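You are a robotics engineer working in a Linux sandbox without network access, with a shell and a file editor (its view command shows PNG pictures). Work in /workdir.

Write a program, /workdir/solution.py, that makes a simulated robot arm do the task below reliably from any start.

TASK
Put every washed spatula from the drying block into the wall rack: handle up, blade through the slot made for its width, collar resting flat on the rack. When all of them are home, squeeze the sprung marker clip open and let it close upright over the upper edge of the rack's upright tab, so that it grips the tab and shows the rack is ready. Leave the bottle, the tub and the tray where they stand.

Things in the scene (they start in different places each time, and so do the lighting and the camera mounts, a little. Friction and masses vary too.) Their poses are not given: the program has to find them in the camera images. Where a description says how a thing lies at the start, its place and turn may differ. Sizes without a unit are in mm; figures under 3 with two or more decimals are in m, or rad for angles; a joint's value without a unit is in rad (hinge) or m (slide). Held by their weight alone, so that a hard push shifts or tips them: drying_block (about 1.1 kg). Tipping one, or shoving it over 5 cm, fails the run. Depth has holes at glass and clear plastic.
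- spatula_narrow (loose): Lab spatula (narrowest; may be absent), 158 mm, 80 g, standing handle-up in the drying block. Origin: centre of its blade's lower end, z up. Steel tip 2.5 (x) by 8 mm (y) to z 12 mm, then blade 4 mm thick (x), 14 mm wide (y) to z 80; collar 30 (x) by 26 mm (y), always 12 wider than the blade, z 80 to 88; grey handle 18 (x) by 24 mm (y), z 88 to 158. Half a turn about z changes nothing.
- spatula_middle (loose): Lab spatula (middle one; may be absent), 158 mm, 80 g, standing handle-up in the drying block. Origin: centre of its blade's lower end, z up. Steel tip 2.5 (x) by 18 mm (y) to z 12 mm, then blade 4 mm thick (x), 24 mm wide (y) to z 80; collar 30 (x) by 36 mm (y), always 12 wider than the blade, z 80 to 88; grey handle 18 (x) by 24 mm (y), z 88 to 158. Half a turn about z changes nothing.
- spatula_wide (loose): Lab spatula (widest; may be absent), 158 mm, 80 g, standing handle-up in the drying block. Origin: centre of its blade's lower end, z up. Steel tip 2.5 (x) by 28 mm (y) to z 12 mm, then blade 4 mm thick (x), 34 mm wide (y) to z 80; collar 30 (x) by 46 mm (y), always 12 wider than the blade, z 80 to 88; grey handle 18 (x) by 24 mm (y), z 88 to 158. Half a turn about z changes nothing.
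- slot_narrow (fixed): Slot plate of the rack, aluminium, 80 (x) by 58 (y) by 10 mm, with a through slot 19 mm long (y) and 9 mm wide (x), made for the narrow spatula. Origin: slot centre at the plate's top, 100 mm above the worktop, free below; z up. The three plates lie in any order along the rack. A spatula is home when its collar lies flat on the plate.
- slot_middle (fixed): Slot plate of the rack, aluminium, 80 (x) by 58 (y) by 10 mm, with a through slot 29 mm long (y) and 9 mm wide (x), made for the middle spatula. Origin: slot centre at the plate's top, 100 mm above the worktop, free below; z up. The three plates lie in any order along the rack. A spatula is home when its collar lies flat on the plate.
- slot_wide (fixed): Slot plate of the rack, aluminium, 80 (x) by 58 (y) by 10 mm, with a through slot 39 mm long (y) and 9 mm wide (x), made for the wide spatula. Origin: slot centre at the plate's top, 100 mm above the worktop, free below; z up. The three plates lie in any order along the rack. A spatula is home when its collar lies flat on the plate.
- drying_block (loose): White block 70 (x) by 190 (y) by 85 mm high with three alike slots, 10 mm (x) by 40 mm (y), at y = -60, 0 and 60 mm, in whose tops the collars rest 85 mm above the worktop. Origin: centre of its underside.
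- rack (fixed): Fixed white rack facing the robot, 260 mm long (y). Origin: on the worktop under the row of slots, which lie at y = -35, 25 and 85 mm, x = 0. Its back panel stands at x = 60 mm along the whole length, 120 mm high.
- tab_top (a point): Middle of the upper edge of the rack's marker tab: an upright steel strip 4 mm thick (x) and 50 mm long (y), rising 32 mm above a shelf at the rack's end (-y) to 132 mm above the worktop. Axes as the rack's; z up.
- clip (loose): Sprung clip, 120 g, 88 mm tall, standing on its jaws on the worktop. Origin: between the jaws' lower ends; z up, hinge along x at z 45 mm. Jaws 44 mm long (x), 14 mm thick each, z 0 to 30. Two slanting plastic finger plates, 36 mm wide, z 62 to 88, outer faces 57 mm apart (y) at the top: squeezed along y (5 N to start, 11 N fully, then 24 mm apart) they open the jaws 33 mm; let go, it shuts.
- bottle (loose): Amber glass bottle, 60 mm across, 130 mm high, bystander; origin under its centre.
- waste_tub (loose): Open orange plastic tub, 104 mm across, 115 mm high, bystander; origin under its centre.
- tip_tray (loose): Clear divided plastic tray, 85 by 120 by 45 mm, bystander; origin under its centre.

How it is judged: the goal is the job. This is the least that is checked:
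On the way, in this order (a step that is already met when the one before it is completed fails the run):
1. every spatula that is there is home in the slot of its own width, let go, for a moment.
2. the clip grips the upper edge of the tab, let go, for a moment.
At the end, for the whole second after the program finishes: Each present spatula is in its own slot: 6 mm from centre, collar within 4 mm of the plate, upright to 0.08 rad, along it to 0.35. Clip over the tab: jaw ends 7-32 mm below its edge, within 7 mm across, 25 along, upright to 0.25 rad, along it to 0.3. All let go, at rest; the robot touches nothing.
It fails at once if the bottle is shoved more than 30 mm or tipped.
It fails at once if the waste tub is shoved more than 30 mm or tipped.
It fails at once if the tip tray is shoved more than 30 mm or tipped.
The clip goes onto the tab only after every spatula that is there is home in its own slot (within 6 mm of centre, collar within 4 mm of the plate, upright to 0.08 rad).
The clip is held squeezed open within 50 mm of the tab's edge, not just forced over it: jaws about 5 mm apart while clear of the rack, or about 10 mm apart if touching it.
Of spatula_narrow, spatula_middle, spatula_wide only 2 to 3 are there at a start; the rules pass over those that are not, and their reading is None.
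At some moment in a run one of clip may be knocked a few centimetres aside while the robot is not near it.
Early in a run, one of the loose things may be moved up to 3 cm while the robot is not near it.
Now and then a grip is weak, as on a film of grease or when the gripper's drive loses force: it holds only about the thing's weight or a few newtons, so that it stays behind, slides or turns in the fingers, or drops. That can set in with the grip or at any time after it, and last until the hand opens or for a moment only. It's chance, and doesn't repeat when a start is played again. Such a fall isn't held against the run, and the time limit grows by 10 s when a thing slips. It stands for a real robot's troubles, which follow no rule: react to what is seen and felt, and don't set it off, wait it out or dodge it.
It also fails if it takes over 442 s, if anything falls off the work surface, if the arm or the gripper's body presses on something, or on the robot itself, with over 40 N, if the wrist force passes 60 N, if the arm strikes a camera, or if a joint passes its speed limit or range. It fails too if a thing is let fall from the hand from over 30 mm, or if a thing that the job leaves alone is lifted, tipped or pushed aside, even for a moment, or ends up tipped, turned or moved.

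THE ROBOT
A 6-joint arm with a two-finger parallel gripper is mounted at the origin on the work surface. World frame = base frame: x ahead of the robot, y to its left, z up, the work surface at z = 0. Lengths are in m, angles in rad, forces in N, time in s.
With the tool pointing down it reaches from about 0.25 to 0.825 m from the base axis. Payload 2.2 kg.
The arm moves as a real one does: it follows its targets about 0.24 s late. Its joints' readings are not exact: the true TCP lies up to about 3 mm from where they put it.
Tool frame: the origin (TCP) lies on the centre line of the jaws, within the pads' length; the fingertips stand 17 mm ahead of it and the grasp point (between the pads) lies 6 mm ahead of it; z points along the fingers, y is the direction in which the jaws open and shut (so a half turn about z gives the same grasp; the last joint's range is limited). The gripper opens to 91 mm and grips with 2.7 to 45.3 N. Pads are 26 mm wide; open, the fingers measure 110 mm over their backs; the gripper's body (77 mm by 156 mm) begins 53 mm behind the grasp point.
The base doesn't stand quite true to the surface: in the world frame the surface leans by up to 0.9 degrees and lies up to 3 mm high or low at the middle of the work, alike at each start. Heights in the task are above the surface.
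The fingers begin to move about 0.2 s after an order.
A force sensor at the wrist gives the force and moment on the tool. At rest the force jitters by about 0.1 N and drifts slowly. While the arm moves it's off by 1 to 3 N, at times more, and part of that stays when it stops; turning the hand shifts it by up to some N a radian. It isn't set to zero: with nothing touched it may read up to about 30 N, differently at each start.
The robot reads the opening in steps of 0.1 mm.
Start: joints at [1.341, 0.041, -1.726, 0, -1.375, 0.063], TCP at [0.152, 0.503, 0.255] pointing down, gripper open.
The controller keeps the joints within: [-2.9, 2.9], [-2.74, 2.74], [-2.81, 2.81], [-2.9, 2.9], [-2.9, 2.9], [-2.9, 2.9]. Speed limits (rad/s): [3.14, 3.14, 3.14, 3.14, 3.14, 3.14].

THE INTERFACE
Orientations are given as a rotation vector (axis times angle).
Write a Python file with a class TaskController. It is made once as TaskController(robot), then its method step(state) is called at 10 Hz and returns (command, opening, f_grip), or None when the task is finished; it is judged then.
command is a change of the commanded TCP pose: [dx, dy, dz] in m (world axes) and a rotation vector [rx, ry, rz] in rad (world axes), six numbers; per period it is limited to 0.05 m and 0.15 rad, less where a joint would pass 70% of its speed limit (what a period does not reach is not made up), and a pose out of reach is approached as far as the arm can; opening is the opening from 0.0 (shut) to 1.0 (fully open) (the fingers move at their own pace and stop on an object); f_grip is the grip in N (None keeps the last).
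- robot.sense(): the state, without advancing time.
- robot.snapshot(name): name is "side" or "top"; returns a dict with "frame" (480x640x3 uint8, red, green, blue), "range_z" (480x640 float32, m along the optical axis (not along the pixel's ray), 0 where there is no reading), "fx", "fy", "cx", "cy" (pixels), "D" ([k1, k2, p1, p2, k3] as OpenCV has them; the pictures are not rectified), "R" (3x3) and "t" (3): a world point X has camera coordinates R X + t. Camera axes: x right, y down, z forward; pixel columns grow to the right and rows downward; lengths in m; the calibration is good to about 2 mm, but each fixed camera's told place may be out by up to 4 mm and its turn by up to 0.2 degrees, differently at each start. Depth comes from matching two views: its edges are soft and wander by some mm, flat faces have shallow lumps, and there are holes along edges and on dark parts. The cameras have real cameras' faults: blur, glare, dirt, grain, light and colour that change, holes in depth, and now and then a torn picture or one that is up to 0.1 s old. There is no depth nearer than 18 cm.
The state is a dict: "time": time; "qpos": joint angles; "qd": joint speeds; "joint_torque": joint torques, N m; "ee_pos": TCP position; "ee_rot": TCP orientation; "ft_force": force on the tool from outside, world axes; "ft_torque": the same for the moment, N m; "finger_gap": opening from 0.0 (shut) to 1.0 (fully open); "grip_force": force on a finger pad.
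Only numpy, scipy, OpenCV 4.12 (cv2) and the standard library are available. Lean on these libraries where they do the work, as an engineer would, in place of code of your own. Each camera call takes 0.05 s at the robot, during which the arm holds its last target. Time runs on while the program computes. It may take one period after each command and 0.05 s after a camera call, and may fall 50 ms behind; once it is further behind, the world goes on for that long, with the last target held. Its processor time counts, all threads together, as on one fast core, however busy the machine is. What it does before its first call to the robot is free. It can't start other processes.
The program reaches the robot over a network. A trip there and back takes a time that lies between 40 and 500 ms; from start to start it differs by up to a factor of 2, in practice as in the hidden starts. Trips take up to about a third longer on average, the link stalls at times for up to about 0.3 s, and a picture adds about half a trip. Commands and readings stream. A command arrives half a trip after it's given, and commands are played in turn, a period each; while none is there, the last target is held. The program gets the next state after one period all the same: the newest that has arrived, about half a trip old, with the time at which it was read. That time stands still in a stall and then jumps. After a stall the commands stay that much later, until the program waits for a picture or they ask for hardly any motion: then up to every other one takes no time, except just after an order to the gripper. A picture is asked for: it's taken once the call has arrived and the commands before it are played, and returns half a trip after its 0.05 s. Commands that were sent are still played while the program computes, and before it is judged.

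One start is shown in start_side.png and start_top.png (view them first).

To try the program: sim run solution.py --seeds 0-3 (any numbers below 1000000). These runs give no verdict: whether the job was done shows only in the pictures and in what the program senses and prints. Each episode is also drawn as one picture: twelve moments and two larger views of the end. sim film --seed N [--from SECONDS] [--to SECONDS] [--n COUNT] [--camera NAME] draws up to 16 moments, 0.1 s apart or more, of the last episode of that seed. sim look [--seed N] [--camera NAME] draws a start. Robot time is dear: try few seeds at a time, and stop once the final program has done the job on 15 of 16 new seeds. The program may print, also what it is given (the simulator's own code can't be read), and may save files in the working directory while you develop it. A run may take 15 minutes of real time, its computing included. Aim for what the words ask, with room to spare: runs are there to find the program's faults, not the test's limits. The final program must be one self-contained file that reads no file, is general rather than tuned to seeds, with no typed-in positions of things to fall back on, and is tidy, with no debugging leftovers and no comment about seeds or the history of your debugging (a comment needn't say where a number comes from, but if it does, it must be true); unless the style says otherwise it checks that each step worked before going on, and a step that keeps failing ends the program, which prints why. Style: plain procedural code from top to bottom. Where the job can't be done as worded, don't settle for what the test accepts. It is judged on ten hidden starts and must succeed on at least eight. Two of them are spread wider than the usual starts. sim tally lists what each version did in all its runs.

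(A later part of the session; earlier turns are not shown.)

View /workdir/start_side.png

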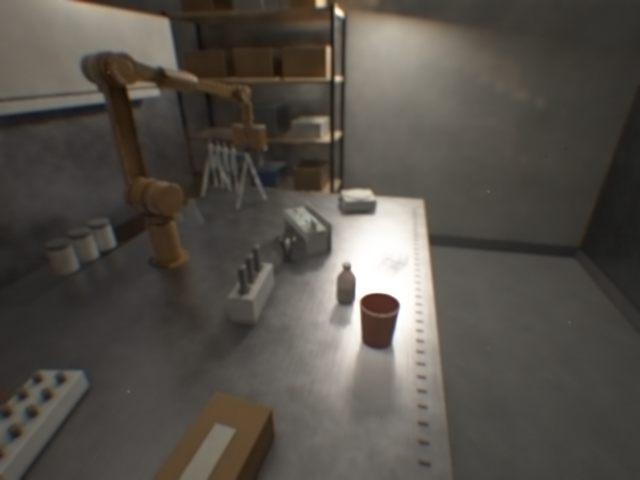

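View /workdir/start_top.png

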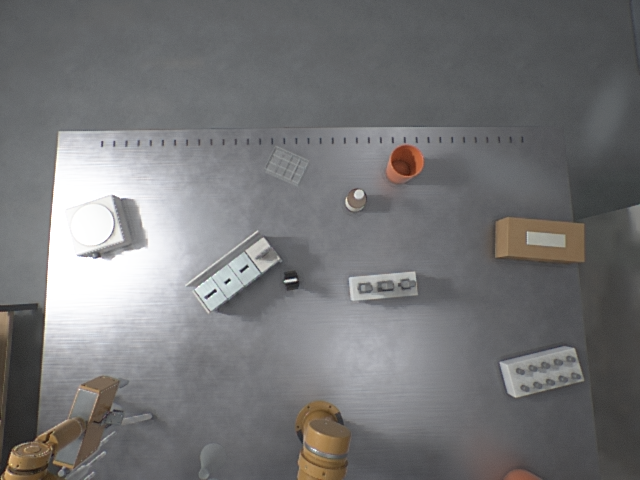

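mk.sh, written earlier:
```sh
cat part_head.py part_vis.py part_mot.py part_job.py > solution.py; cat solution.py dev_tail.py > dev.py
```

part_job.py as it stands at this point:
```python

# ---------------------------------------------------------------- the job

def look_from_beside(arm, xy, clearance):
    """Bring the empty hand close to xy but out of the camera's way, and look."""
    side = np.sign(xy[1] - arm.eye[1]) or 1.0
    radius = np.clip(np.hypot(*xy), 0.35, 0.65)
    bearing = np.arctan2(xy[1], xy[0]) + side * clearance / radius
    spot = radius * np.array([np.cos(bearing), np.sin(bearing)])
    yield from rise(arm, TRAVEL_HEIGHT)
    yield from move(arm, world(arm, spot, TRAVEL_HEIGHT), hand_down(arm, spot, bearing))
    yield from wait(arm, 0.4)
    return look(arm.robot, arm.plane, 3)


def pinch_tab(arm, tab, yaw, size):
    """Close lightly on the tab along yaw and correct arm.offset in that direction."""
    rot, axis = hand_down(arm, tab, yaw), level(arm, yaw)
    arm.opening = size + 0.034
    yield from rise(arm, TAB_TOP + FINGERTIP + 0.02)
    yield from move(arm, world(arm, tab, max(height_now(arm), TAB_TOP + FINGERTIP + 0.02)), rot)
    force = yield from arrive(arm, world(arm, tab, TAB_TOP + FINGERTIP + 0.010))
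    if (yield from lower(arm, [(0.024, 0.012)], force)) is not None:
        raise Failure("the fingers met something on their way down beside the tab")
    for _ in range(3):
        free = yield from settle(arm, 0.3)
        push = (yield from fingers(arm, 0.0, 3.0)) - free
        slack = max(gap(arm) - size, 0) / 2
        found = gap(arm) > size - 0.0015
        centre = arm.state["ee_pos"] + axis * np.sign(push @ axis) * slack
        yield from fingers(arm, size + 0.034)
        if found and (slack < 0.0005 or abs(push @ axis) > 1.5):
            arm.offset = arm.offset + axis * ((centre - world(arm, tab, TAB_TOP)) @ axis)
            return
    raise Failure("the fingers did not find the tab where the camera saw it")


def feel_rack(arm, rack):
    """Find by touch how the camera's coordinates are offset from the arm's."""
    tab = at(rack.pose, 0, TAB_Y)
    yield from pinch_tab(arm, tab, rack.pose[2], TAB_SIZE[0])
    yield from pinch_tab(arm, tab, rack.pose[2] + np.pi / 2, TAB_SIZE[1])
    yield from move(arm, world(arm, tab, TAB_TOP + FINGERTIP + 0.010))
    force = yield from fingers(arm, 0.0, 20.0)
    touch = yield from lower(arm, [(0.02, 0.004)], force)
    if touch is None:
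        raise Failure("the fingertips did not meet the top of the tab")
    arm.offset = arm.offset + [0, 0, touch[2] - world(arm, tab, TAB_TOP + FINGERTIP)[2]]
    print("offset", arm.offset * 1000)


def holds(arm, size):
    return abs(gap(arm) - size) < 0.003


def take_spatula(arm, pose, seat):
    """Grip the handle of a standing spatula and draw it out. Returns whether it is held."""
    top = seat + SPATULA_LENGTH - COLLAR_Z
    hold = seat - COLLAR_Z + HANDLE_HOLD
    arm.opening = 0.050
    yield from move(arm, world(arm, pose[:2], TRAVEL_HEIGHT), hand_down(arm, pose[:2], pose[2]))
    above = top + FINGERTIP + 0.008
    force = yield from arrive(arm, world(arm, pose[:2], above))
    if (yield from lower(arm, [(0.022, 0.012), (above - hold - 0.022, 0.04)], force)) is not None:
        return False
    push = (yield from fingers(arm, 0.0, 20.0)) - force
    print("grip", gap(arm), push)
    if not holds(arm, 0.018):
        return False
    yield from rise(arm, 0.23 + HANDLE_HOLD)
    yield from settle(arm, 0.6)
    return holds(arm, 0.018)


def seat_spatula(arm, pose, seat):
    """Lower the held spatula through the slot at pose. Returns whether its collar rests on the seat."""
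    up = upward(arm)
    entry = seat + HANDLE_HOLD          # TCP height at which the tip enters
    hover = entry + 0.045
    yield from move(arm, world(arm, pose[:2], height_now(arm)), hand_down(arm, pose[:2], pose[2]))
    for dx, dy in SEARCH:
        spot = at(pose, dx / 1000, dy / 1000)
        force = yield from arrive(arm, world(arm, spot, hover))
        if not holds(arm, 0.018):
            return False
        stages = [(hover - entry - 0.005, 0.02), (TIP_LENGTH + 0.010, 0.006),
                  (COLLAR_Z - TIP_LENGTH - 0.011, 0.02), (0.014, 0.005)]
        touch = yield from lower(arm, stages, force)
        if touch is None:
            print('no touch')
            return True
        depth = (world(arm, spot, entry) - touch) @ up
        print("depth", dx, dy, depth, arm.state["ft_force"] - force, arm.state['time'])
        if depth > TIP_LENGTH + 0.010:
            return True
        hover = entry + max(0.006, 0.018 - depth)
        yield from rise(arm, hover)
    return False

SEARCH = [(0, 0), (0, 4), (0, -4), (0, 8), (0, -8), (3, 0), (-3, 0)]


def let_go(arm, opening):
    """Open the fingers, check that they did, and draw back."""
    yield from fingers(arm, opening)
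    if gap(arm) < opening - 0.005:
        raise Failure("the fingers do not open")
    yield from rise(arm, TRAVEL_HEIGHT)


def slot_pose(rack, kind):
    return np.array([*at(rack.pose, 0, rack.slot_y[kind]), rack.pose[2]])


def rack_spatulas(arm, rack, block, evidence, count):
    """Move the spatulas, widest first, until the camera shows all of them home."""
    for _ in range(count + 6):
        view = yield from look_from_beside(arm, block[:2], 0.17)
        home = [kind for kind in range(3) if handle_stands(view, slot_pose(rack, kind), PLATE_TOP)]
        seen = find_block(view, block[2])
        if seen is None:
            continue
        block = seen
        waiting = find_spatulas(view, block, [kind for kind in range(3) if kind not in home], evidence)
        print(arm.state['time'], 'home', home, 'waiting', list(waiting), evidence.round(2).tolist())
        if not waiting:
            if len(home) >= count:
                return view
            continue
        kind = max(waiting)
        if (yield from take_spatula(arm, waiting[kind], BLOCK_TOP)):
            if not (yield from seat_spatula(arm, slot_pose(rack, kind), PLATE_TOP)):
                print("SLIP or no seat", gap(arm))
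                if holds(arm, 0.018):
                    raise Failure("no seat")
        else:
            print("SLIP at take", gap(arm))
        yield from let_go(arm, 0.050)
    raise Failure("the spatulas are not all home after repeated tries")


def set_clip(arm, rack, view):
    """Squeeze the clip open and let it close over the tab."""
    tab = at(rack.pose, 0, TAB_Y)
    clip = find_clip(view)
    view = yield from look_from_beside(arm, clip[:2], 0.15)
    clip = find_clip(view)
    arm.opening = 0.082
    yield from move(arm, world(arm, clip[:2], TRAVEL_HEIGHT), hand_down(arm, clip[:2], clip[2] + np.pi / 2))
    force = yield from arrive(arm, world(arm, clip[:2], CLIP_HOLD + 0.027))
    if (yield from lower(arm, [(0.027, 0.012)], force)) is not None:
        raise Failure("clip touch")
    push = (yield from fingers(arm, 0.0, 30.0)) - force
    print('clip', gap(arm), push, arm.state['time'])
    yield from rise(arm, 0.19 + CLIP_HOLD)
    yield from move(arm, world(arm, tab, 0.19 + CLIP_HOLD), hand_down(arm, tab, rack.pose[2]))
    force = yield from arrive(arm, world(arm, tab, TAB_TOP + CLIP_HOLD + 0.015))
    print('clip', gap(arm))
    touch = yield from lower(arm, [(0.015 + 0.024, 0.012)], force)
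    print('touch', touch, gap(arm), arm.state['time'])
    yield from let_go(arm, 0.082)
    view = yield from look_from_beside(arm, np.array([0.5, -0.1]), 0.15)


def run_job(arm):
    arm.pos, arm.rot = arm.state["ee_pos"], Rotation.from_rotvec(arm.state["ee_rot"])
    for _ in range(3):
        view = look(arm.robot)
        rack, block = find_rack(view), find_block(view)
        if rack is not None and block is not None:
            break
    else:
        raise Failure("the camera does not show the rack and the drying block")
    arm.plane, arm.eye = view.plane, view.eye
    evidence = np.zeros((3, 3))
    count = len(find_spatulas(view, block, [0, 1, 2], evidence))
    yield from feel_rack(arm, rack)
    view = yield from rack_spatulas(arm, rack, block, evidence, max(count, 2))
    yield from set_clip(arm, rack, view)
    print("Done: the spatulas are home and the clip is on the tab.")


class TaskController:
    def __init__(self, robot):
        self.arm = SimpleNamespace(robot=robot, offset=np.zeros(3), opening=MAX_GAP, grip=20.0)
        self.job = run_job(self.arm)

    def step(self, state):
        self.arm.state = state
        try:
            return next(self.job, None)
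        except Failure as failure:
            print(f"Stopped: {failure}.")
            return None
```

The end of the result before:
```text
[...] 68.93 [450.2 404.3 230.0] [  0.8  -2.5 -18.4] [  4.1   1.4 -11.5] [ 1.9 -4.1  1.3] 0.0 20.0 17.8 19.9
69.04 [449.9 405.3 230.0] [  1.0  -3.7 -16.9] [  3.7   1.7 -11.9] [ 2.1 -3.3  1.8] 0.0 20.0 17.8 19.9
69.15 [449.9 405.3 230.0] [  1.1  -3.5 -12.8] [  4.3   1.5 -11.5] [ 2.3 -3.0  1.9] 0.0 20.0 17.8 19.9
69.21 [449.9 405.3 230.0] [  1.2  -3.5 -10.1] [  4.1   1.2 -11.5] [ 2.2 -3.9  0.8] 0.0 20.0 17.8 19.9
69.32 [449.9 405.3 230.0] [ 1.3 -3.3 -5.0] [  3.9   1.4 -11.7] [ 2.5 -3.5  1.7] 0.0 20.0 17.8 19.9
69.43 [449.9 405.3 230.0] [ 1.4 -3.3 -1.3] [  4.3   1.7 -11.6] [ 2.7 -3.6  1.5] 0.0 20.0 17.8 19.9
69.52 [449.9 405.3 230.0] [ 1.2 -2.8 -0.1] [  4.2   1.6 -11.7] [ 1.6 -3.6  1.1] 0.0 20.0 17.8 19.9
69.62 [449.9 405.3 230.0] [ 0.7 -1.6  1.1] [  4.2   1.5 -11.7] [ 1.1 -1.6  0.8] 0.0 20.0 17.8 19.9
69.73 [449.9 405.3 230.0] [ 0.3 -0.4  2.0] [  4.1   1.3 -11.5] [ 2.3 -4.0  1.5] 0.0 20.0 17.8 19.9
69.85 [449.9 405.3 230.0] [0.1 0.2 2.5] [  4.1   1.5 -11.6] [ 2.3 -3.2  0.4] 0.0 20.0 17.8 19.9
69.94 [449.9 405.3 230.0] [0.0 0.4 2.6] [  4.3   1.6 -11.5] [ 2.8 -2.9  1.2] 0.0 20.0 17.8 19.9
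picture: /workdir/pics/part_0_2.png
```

```bash
cd /workdir; python3 - <<'E'
s=open('part_job.py').read()
s=s.replace('''    push = (yield from fingers(arm, 0.0, 30.0)) - force
''','''    push = (yield from fingers(arm, 0.0, 6.0)) - force
    print('clip light', gap(arm), push, arm.state['time'])
    yield from move(arm, arm.pos + 0.012 * upward(arm))
    push = (yield from fingers(arm, 0.0, 35.0)) - force
''').replace("0.015 + 0.024, 0.012","0.015 + 0.020, 0.012").replace("print('touch', touch, gap(arm),","print('touch', touch, gap(arm), arm.state['ft_force']-force,")
s=s.replace('''    view = yield from look_from_beside(arm, np.array([0.5, -0.1]), 0.15)
''','''    h0 = np.percentile(heights_near(view, clip, .03, .04), 90)
    view = yield from look_from_beside(arm, np.array([0.5, -0.1]), 0.15)
    print('clip depth', h0, TAB_TOP + h0 - np.percentile(heights_near(view, np.array([*tab, rack.pose[2]]), .04, .03), 90))
''')
s=s.replace("        spot = at(pose, dx / 1000, dy / 1000)\n","        spot = at(pose, dx / 1000, arm.bias + dy / 1000)\n").replace('''TIP_LENGTH + 0.010:
''','''TIP_LENGTH + 0.016:
            arm.bias += dy / 1000
''').replace("grip=20.0)","grip=20.0, bias=0.0)")
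s=s.replace("(TIP_LENGTH + 0.010, 0.006),","(TIP_LENGTH + 0.010, 0.005),").replace("(COLLAR_Z - TIP_LENGTH - 0.011, 0.02), (0.014, 0.005)","(COLLAR_Z - TIP_LENGTH - 0.010, 0.02), (0.012, 0.004)")
open('part_job.py','w').write(s)
E
sh mk.sh; time sim run dev.py --seeds 3-10 | grep -v drawn
```

```text
seed 3: ran (200.41 s, 1.46 s of it while the program computed)
  peaks (forces smoothed over 0.04 s; joint_speed as a share of its limit): {'wrist_N': 30.9, 'joint_speed': 0.29}
  printed:
    /workdir/logs/25193903753.pkl
    offset [-1.8286 -0.1989  1.9787]
    39.6167 home [] waiting [2, 1] [[0.94, 1.28, 1.48], [1.29, 1.46, 1.25], [0.0, 0.0, 0.0]]
    grip 0.018239859833552346 [0.1226 0.0548 0.5333]
    depth 0 0 -0.001725302545183117 [ 0.058  -0.0641 -0.1979] 65.8583
    depth 0 4 0.0020922333248139103 [-0.0614 -0.1832 -0.2441] 73.7917
    depth 0 -4 0.01878633276861584 [ 2.1078 -0.7418 16.2891] 84.4917
    depth 0 8 0.007403971505918515 [-0.7658 -1.6868 13.7057] 91.5
    depth 0 -8 0.08548732485410672 [-0.8453 -0.4867  6.4628] 106.4833
    113.5 home [2] waiting [1] [[0.94, 1.28, 1.48], [1.94, 2.18, 1.85], [0.0, 0.0, 0.0]]
    grip 0.01781236311870346 [-0.0589  0.004  -0.0922]
    depth 0 0 0.010163451532061368 [ 0.0088  0.0664 -0.2306] 141.9333
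    depth 0 4 0.07762963817695914 [-1.529  -1.6446 13.7768] 154.8167
    161.8333 home [1, 2] waiting [] [[0.94, 1.28, 1.48], [1.94, 2.18, 1.85], [0.0, 0.0, 0.0]]
    clip light 0.05457708059570741 [-0.092   0.1029  7.8232] 179.0417
    clip 0.023084822601839684 [-0.1231 -0.0774 -1.2976] 181.075
    clip 0.023084822601839684
    touch None 0.023084822601839684 [-0.2149 -0.1278  0.2103] 190.9667
    clip depth 0.08660861221659875 0.03366151637983947
    Done: the spatulas are home and the clip is on the tab.
seed 4: ran (148.48 s, 1.42 s of it while the program computed)
  peaks (forces smoothed over 0.04 s; joint_speed as a share of its limit): {'wrist_N': 14.01, 'joint_speed': 0.29}
  printed:
    /workdir/logs/25193815321.pkl
    offset [1.0647 0.3931 0.5303]
    38.6833 home [] waiting [2, 1] [[0.0, 0.0, 0.0], [0.91, 1.27, 1.55], [1.14, 1.49, 1.25]]
    grip 0.01781236311870346 [0.15   0.0616 0.2232]
    depth 0 0 0.07899009958525259 [-2.5051 -1.7309 11.4068] 69.9
    76.3083 home [2] waiting [1] [[0.0, 0.0, 0.0], [0.91, 1.27, 1.55], [1.73, 2.24, 1.82]]
    grip 0.01781236311870346 [0.0855 0.099  0.5844]
    depth 0 0 0.07915302411499704 [-0.1294 -0.112  -0.3716] 108.2833
    114.4583 home [1, 2] waiting [] [[0.0, 0.0, 0.0], [0.91, 1.27, 1.55], [1.73, 2.24, 1.82]]
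    clip light 0.05457708059570741 [-0.5049  0.0802  6.9061] 128.6917
    clip 0.0236548182216382 [-0.0933  0.0951 -1.1591] 130.6
    clip 0.0236548182216382
    touch None 0.0236548182216382 [0.2758 0.2183 0.2782] 139.8833
    clip depth 0.08180348375889238 0.029146566531041557
    Done: the spatulas are home and the clip is on the tab.
seed 5: ran (215.38 s, 1.44 s of it while the program computed)
  peaks (forces smoothed over 0.04 s; joint_speed as a share of its limit): {'wrist_N': 19.16, 'joint_speed': 0.3}
  printed:
    /workdir/logs/25193832827.pkl
    offset [-2.2862 -0.6686  0.9488]
    40.975 home [] waiting [1, 0, 2] [[0.96, 1.29, 1.01], [1.01, 1.06, 0.7], [0.52, 0.81, 1.54]]
    grip 0.01781236311870346 [0.0219 0.2893 0.4663]
    depth 0 0 0.07933901797026745 [-1.2404 -2.3097 13.7756] 74.0083
    80.2583 home [2] waiting [1, 0] [[1.42, 1.93, 1.55], [1.55, 1.56, 0.97], [0.52, 0.81, 1.54]]
    grip 0.01781236311870346 [-0.026   0.2054  0.46  ]
    depth 0 0 0.01222073648423679 [ 0.1381 -0.1179 -0.1184] 109.7083
    depth 0 4 0.00014971148996590798 [-0.5622 -0.1633 11.4562] 115.3417
    depth 0 -4 0.07961906677750547 [-2.3852 -1.6355 14.4043] 128.975
    135.6917 home [1, 2] waiting [0] [[1.42, 1.93, 1.55], [2.11, 2.13, 1.28], [0.52, 0.81, 1.54]]
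    grip 0.01781236311870346 [0.1043 0.1107 0.1119]
    depth 0 0 0.07945962508405109 [-2.5032 -1.321  13.5333] 168.675
    175.2833 home [0, 1, 2] waiting [] [[1.42, 1.93, 1.55], [2.11, 2.13, 1.28], [0.52, 0.81, 1.54]]
    clip light 0.05457708059570741 [0.0891 0.3027 6.6745] 194.075
    clip 0.023084822601839684 [-0.0775 -0.1499 -1.3903] 196.275
    clip 0.023084822601839684
    touch None 0.023084822601839684 [ 0.0645  0.0511 -0.0986] 205.8667
    clip depth 0.5602756445363886 0.5053922401346089
    Done: the spatulas are home and the clip is on the tab.
seed 6: ran (210.57 s, 1.36 s of it while the program computed)
  peaks (forces smoothed over 0.04 s; joint_speed as a share of its limit): {'wrist_N': 14.67, 'joint_speed': 0.29}
  printed:
    /workdir/logs/25193815299.pkl
    offset [ 1.9553 -0.5067  1.8167]
    39.5917 home [] waiting [2, 0, 1] [[0.78, 1.02, 1.41], [1.54, 1.24, 0.86], [0.95, 1.48, 0.99]]
    grip 0.01795486202365309 [-0.0092  0.1663 -0.8417]
    depth 0 0 0.07768847099670281 [-2.6209 -1.5495 12.2947] 71.55
    78.2333 home [2] waiting [0, 1] [[0.78, 1.02, 1.41], [2.28, 1.8, 1.3], [1.46, 2.23, 1.51]]
    grip 0.01781236311870346 [0.0244 0.051  0.6533]
    depth 0 0 0.009644906620743843 [-0.5215 -0.9507 12.1417] 105.725
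    depth 0 4 -0.0024637092024865728 [-1.4377 -2.1466 11.9238] 110.6083
    depth 0 -4 0.07732924144271838 [-1.6942 -2.0876 11.8516] 124.675
    131.8 home [1, 2] waiting [0] [[0.78, 1.02, 1.41], [3.06, 2.39, 1.74], [1.46, 2.23, 1.51]]
    grip 0.01781236311870346 [-1.3222  0.3448  0.8667]
    depth 0 0 0.0773267212659139 [-2.2103 -2.0235 11.6357] 163.85
    170.7417 home [0, 1, 2] waiting [] [[0.78, 1.02, 1.41], [3.06, 2.39, 1.74], [1.46, 2.23, 1.51]]
    clip light 0.05414958388085851 [0.2258 0.2867 6.5211] 188.425
    clip 0.023939816031537452 [ 0.1017 -0.0657 -1.548 ] 190.4167
    clip 0.023939816031537452
    touch None 0.023797317126587822 [4.5028 2.6436 2.7942] 201.4167
    clip depth 0.07597883655726088 0.023634910418352167
    Done: the spatulas are home and the clip is on the tab.
seed 7: ran (154.77 s, 1.37 s of it while the program computed)
  peaks (forces smoothed over 0.04 s; joint_speed as a share of its limit): {'wrist_N': 15.71, 'joint_speed': 0.3}
  printed:
    /workdir/logs/25299387828.pkl
    offset [0.7521 0.1765 2.2128]
    39.5917 home [] waiting [1, 0] [[0.0, 0.0, 0.0], [1.01, 1.42, 0.96], [1.31, 1.02, 0.6]]
    grip 0.01795486202365309 [ 0.2227 -0.1112 -0.1956]
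    depth 0 0 0.07852595980525223 [-1.7771 -1.7295 13.4788] 71.9667
    79.1083 home [1] waiting [0] [[0.0, 0.0, 0.0], [1.01, 1.42, 0.96], [2.0, 1.53, 0.89]]
    grip 0.01795486202365309 [-1.0202  0.7544  0.2606]
    depth 0 0 0.07614142421215543 [-1.4215 -0.7333 12.1511] 110.4667
    117.3583 home [0, 1] waiting [] [[0.0, 0.0, 0.0], [1.01, 1.42, 0.96], [2.0, 1.53, 0.89]]
    clip light 0.05443458169075777 [0.0442 0.0003 7.3531] 134.0333
    clip 0.02322732150678931 [ 0.0029 -0.1863 -1.4374] 136.0667
    clip 0.02322732150678931
    touch None 0.02322732150678931 [-0.0222 -0.0792 -0.0773] 146.3583
    clip depth 0.0821897013873938 0.02781800999680173
    Done: the spatulas are home and the clip is on the tab.
seed 8: ran (152.23 s, 1.22 s of it while the program computed)
  peaks (forces smoothed over 0.04 s; joint_speed as a share of its limit): {'wrist_N': 15.51, 'joint_speed': 0.29}
  printed:
    /workdir/logs/25322588194.pkl
    offset [-1.3905  1.305  -2.7481]
    41.5667 home [] waiting [2, 1] [[0.88, 1.14, 1.38], [0.0, 0.0, 0.0], [1.15, 1.43, 1.02]]
    grip 0.01781236311870346 [ 0.1269 -0.276   0.2115]
    depth 0 0 0.07942655488349672 [-2.849  -1.3683 13.8884] 73.325
    79.5333 home [2] waiting [1] [[0.88, 1.14, 1.38], [0.0, 0.0, 0.0], [1.67, 2.12, 1.51]]
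    grip 0.01781236311870346 [ 0.097  -0.0698 -0.0371]
    depth 0 0 0.07938367287133355 [-2.8655 -1.3919 14.3493] 111.2
    117.6917 home [1, 2] waiting [] [[0.88, 1.14, 1.38], [0.0, 0.0, 0.0], [1.67, 2.12, 1.51]]
    clip light 0.05443458169075777 [-0.2655 -0.227   6.6191] 133.1417
    clip 0.023939816031537452 [ 0.0791  0.0666 -1.0829] 135.1083
    clip 0.023939816031537452
    touch None 0.023939816031537452 [3.3957 2.8044 2.0828] 144.0583
    clip depth 0.5526941298126167 0.4994071757682518
    Done: the spatulas are home and the clip is on the tab.
seed 9: ran (191.93 s, 1.29 s of it while the program computed)
  peaks (forces smoothed over 0.04 s; joint_speed as a share of its limit): {'wrist_N': 14.59, 'joint_speed': 0.29}
  printed:
    /workdir/logs/25332747490.pkl
    offset [-6.4421 -0.9902 -3.1051]
    39.8583 home [] waiting [0, 1, 2] [[1.19, 0.81, 0.64], [1.01, 1.27, 0.93], [0.64, 1.01, 1.3]]
    grip 0.01781236311870346 [-0.4802  0.0558  0.8056]
    depth 0 0 0.07901108552436721 [-2.289  -1.158  11.8707] 70.9667
    77.45 home [2] waiting [0, 1] [[1.72, 1.18, 0.95], [1.59, 1.91, 1.34], [0.64, 1.01, 1.3]]
    grip 0.01781236311870346 [ 0.2305 -0.0507  0.6632]
    depth 0 0 0.07890722116929486 [-1.4797 -1.0436 10.4171] 109.15
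    115.9417 home [1, 2] waiting [0] [[2.35, 1.68, 1.39], [1.59, 1.91, 1.34], [0.64, 1.01, 1.3]]
    grip 0.01781236311870346 [-0.2377  0.238   0.9665]
    depth 0 0 0.0788941610674569 [-1.7199 -1.3469 11.8666] 148.05
    155.1083 home [0, 1, 2] waiting [] [[2.35, 1.68, 1.39], [1.59, 1.91, 1.34], [0.64, 1.01, 1.3]]
    clip light 0.05457708059570741 [-0.0465 -0.1793  7.675 ] 171.625
    clip 0.02322732150678931 [-0.1112  0.0044 -1.151 ] 173.6
    clip 0.02322732150678931
    touch None 0.02322732150678931 [-0.1084  0.0769 -0.043 ] 183.5
    clip depth 0.5627185023740655 0.5083127216612546
    Done: the spatulas are home and the clip is on the tab.
seed 10: ran (169.37 s, 1.32 s of it while the program computed)
  peaks (forces smoothed over 0.04 s; joint_speed as a share of its limit): {'wrist_N': 13.85, 'joint_speed': 0.29}
  printed:
    /workdir/logs/25336431455.pkl
    offset [-1.157   0.044  -0.6444]
    39.4667 home [] waiting [2, 0] [[0.68, 0.89, 1.35], [1.27, 1.09, 0.79], [0.0, 0.0, 0.0]]
    grip 0.01795486202365309 [ 0.1824  0.3693 -0.0227]
    SLIP at take 0.0004274967148488831
    56.6833 home [] waiting [2, 0] [[1.04, 1.37, 2.04], [1.88, 1.63, 1.2], [0.0, 0.0, 0.0]]
    grip 0.01781236311870346 [ 0.1674  0.0786 -0.8754]
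    depth 0 0 0.08086814133992379 [-2.6037 -1.5767 12.463 ] 88.7333
    95.3083 home [2] waiting [0] [[1.04, 1.37, 2.04], [2.53, 2.2, 1.52], [0.0, 0.0, 0.0]]
    grip 0.01781236311870346 [0.1406 0.5492 0.1973]
    depth 0 0 0.08038973836831449 [-2.5364 -0.94   11.0772] 127.0583
    133.225 home [0, 2] waiting [] [[1.04, 1.37, 2.04], [2.53, 2.2, 1.52], [0.0, 0.0, 0.0]]
    clip light 0.05414958388085851 [-0.4375  0.3986  7.0464] 149.1167
    clip 0.024224813841436706 [ 0.0485 -0.1637 -1.4553] 151.25
    clip 0.024224813841436706
    touch None 0.02408231493648708 [4.3231 2.9733 2.6846] 160.8333
    clip depth 0.0754455888317794 0.022692849335762016
    Done: the spatulas are home and the clip is on the tab.
8 run

real	4m35.143s
user	0m0.016s
sys	0m0.028s
```

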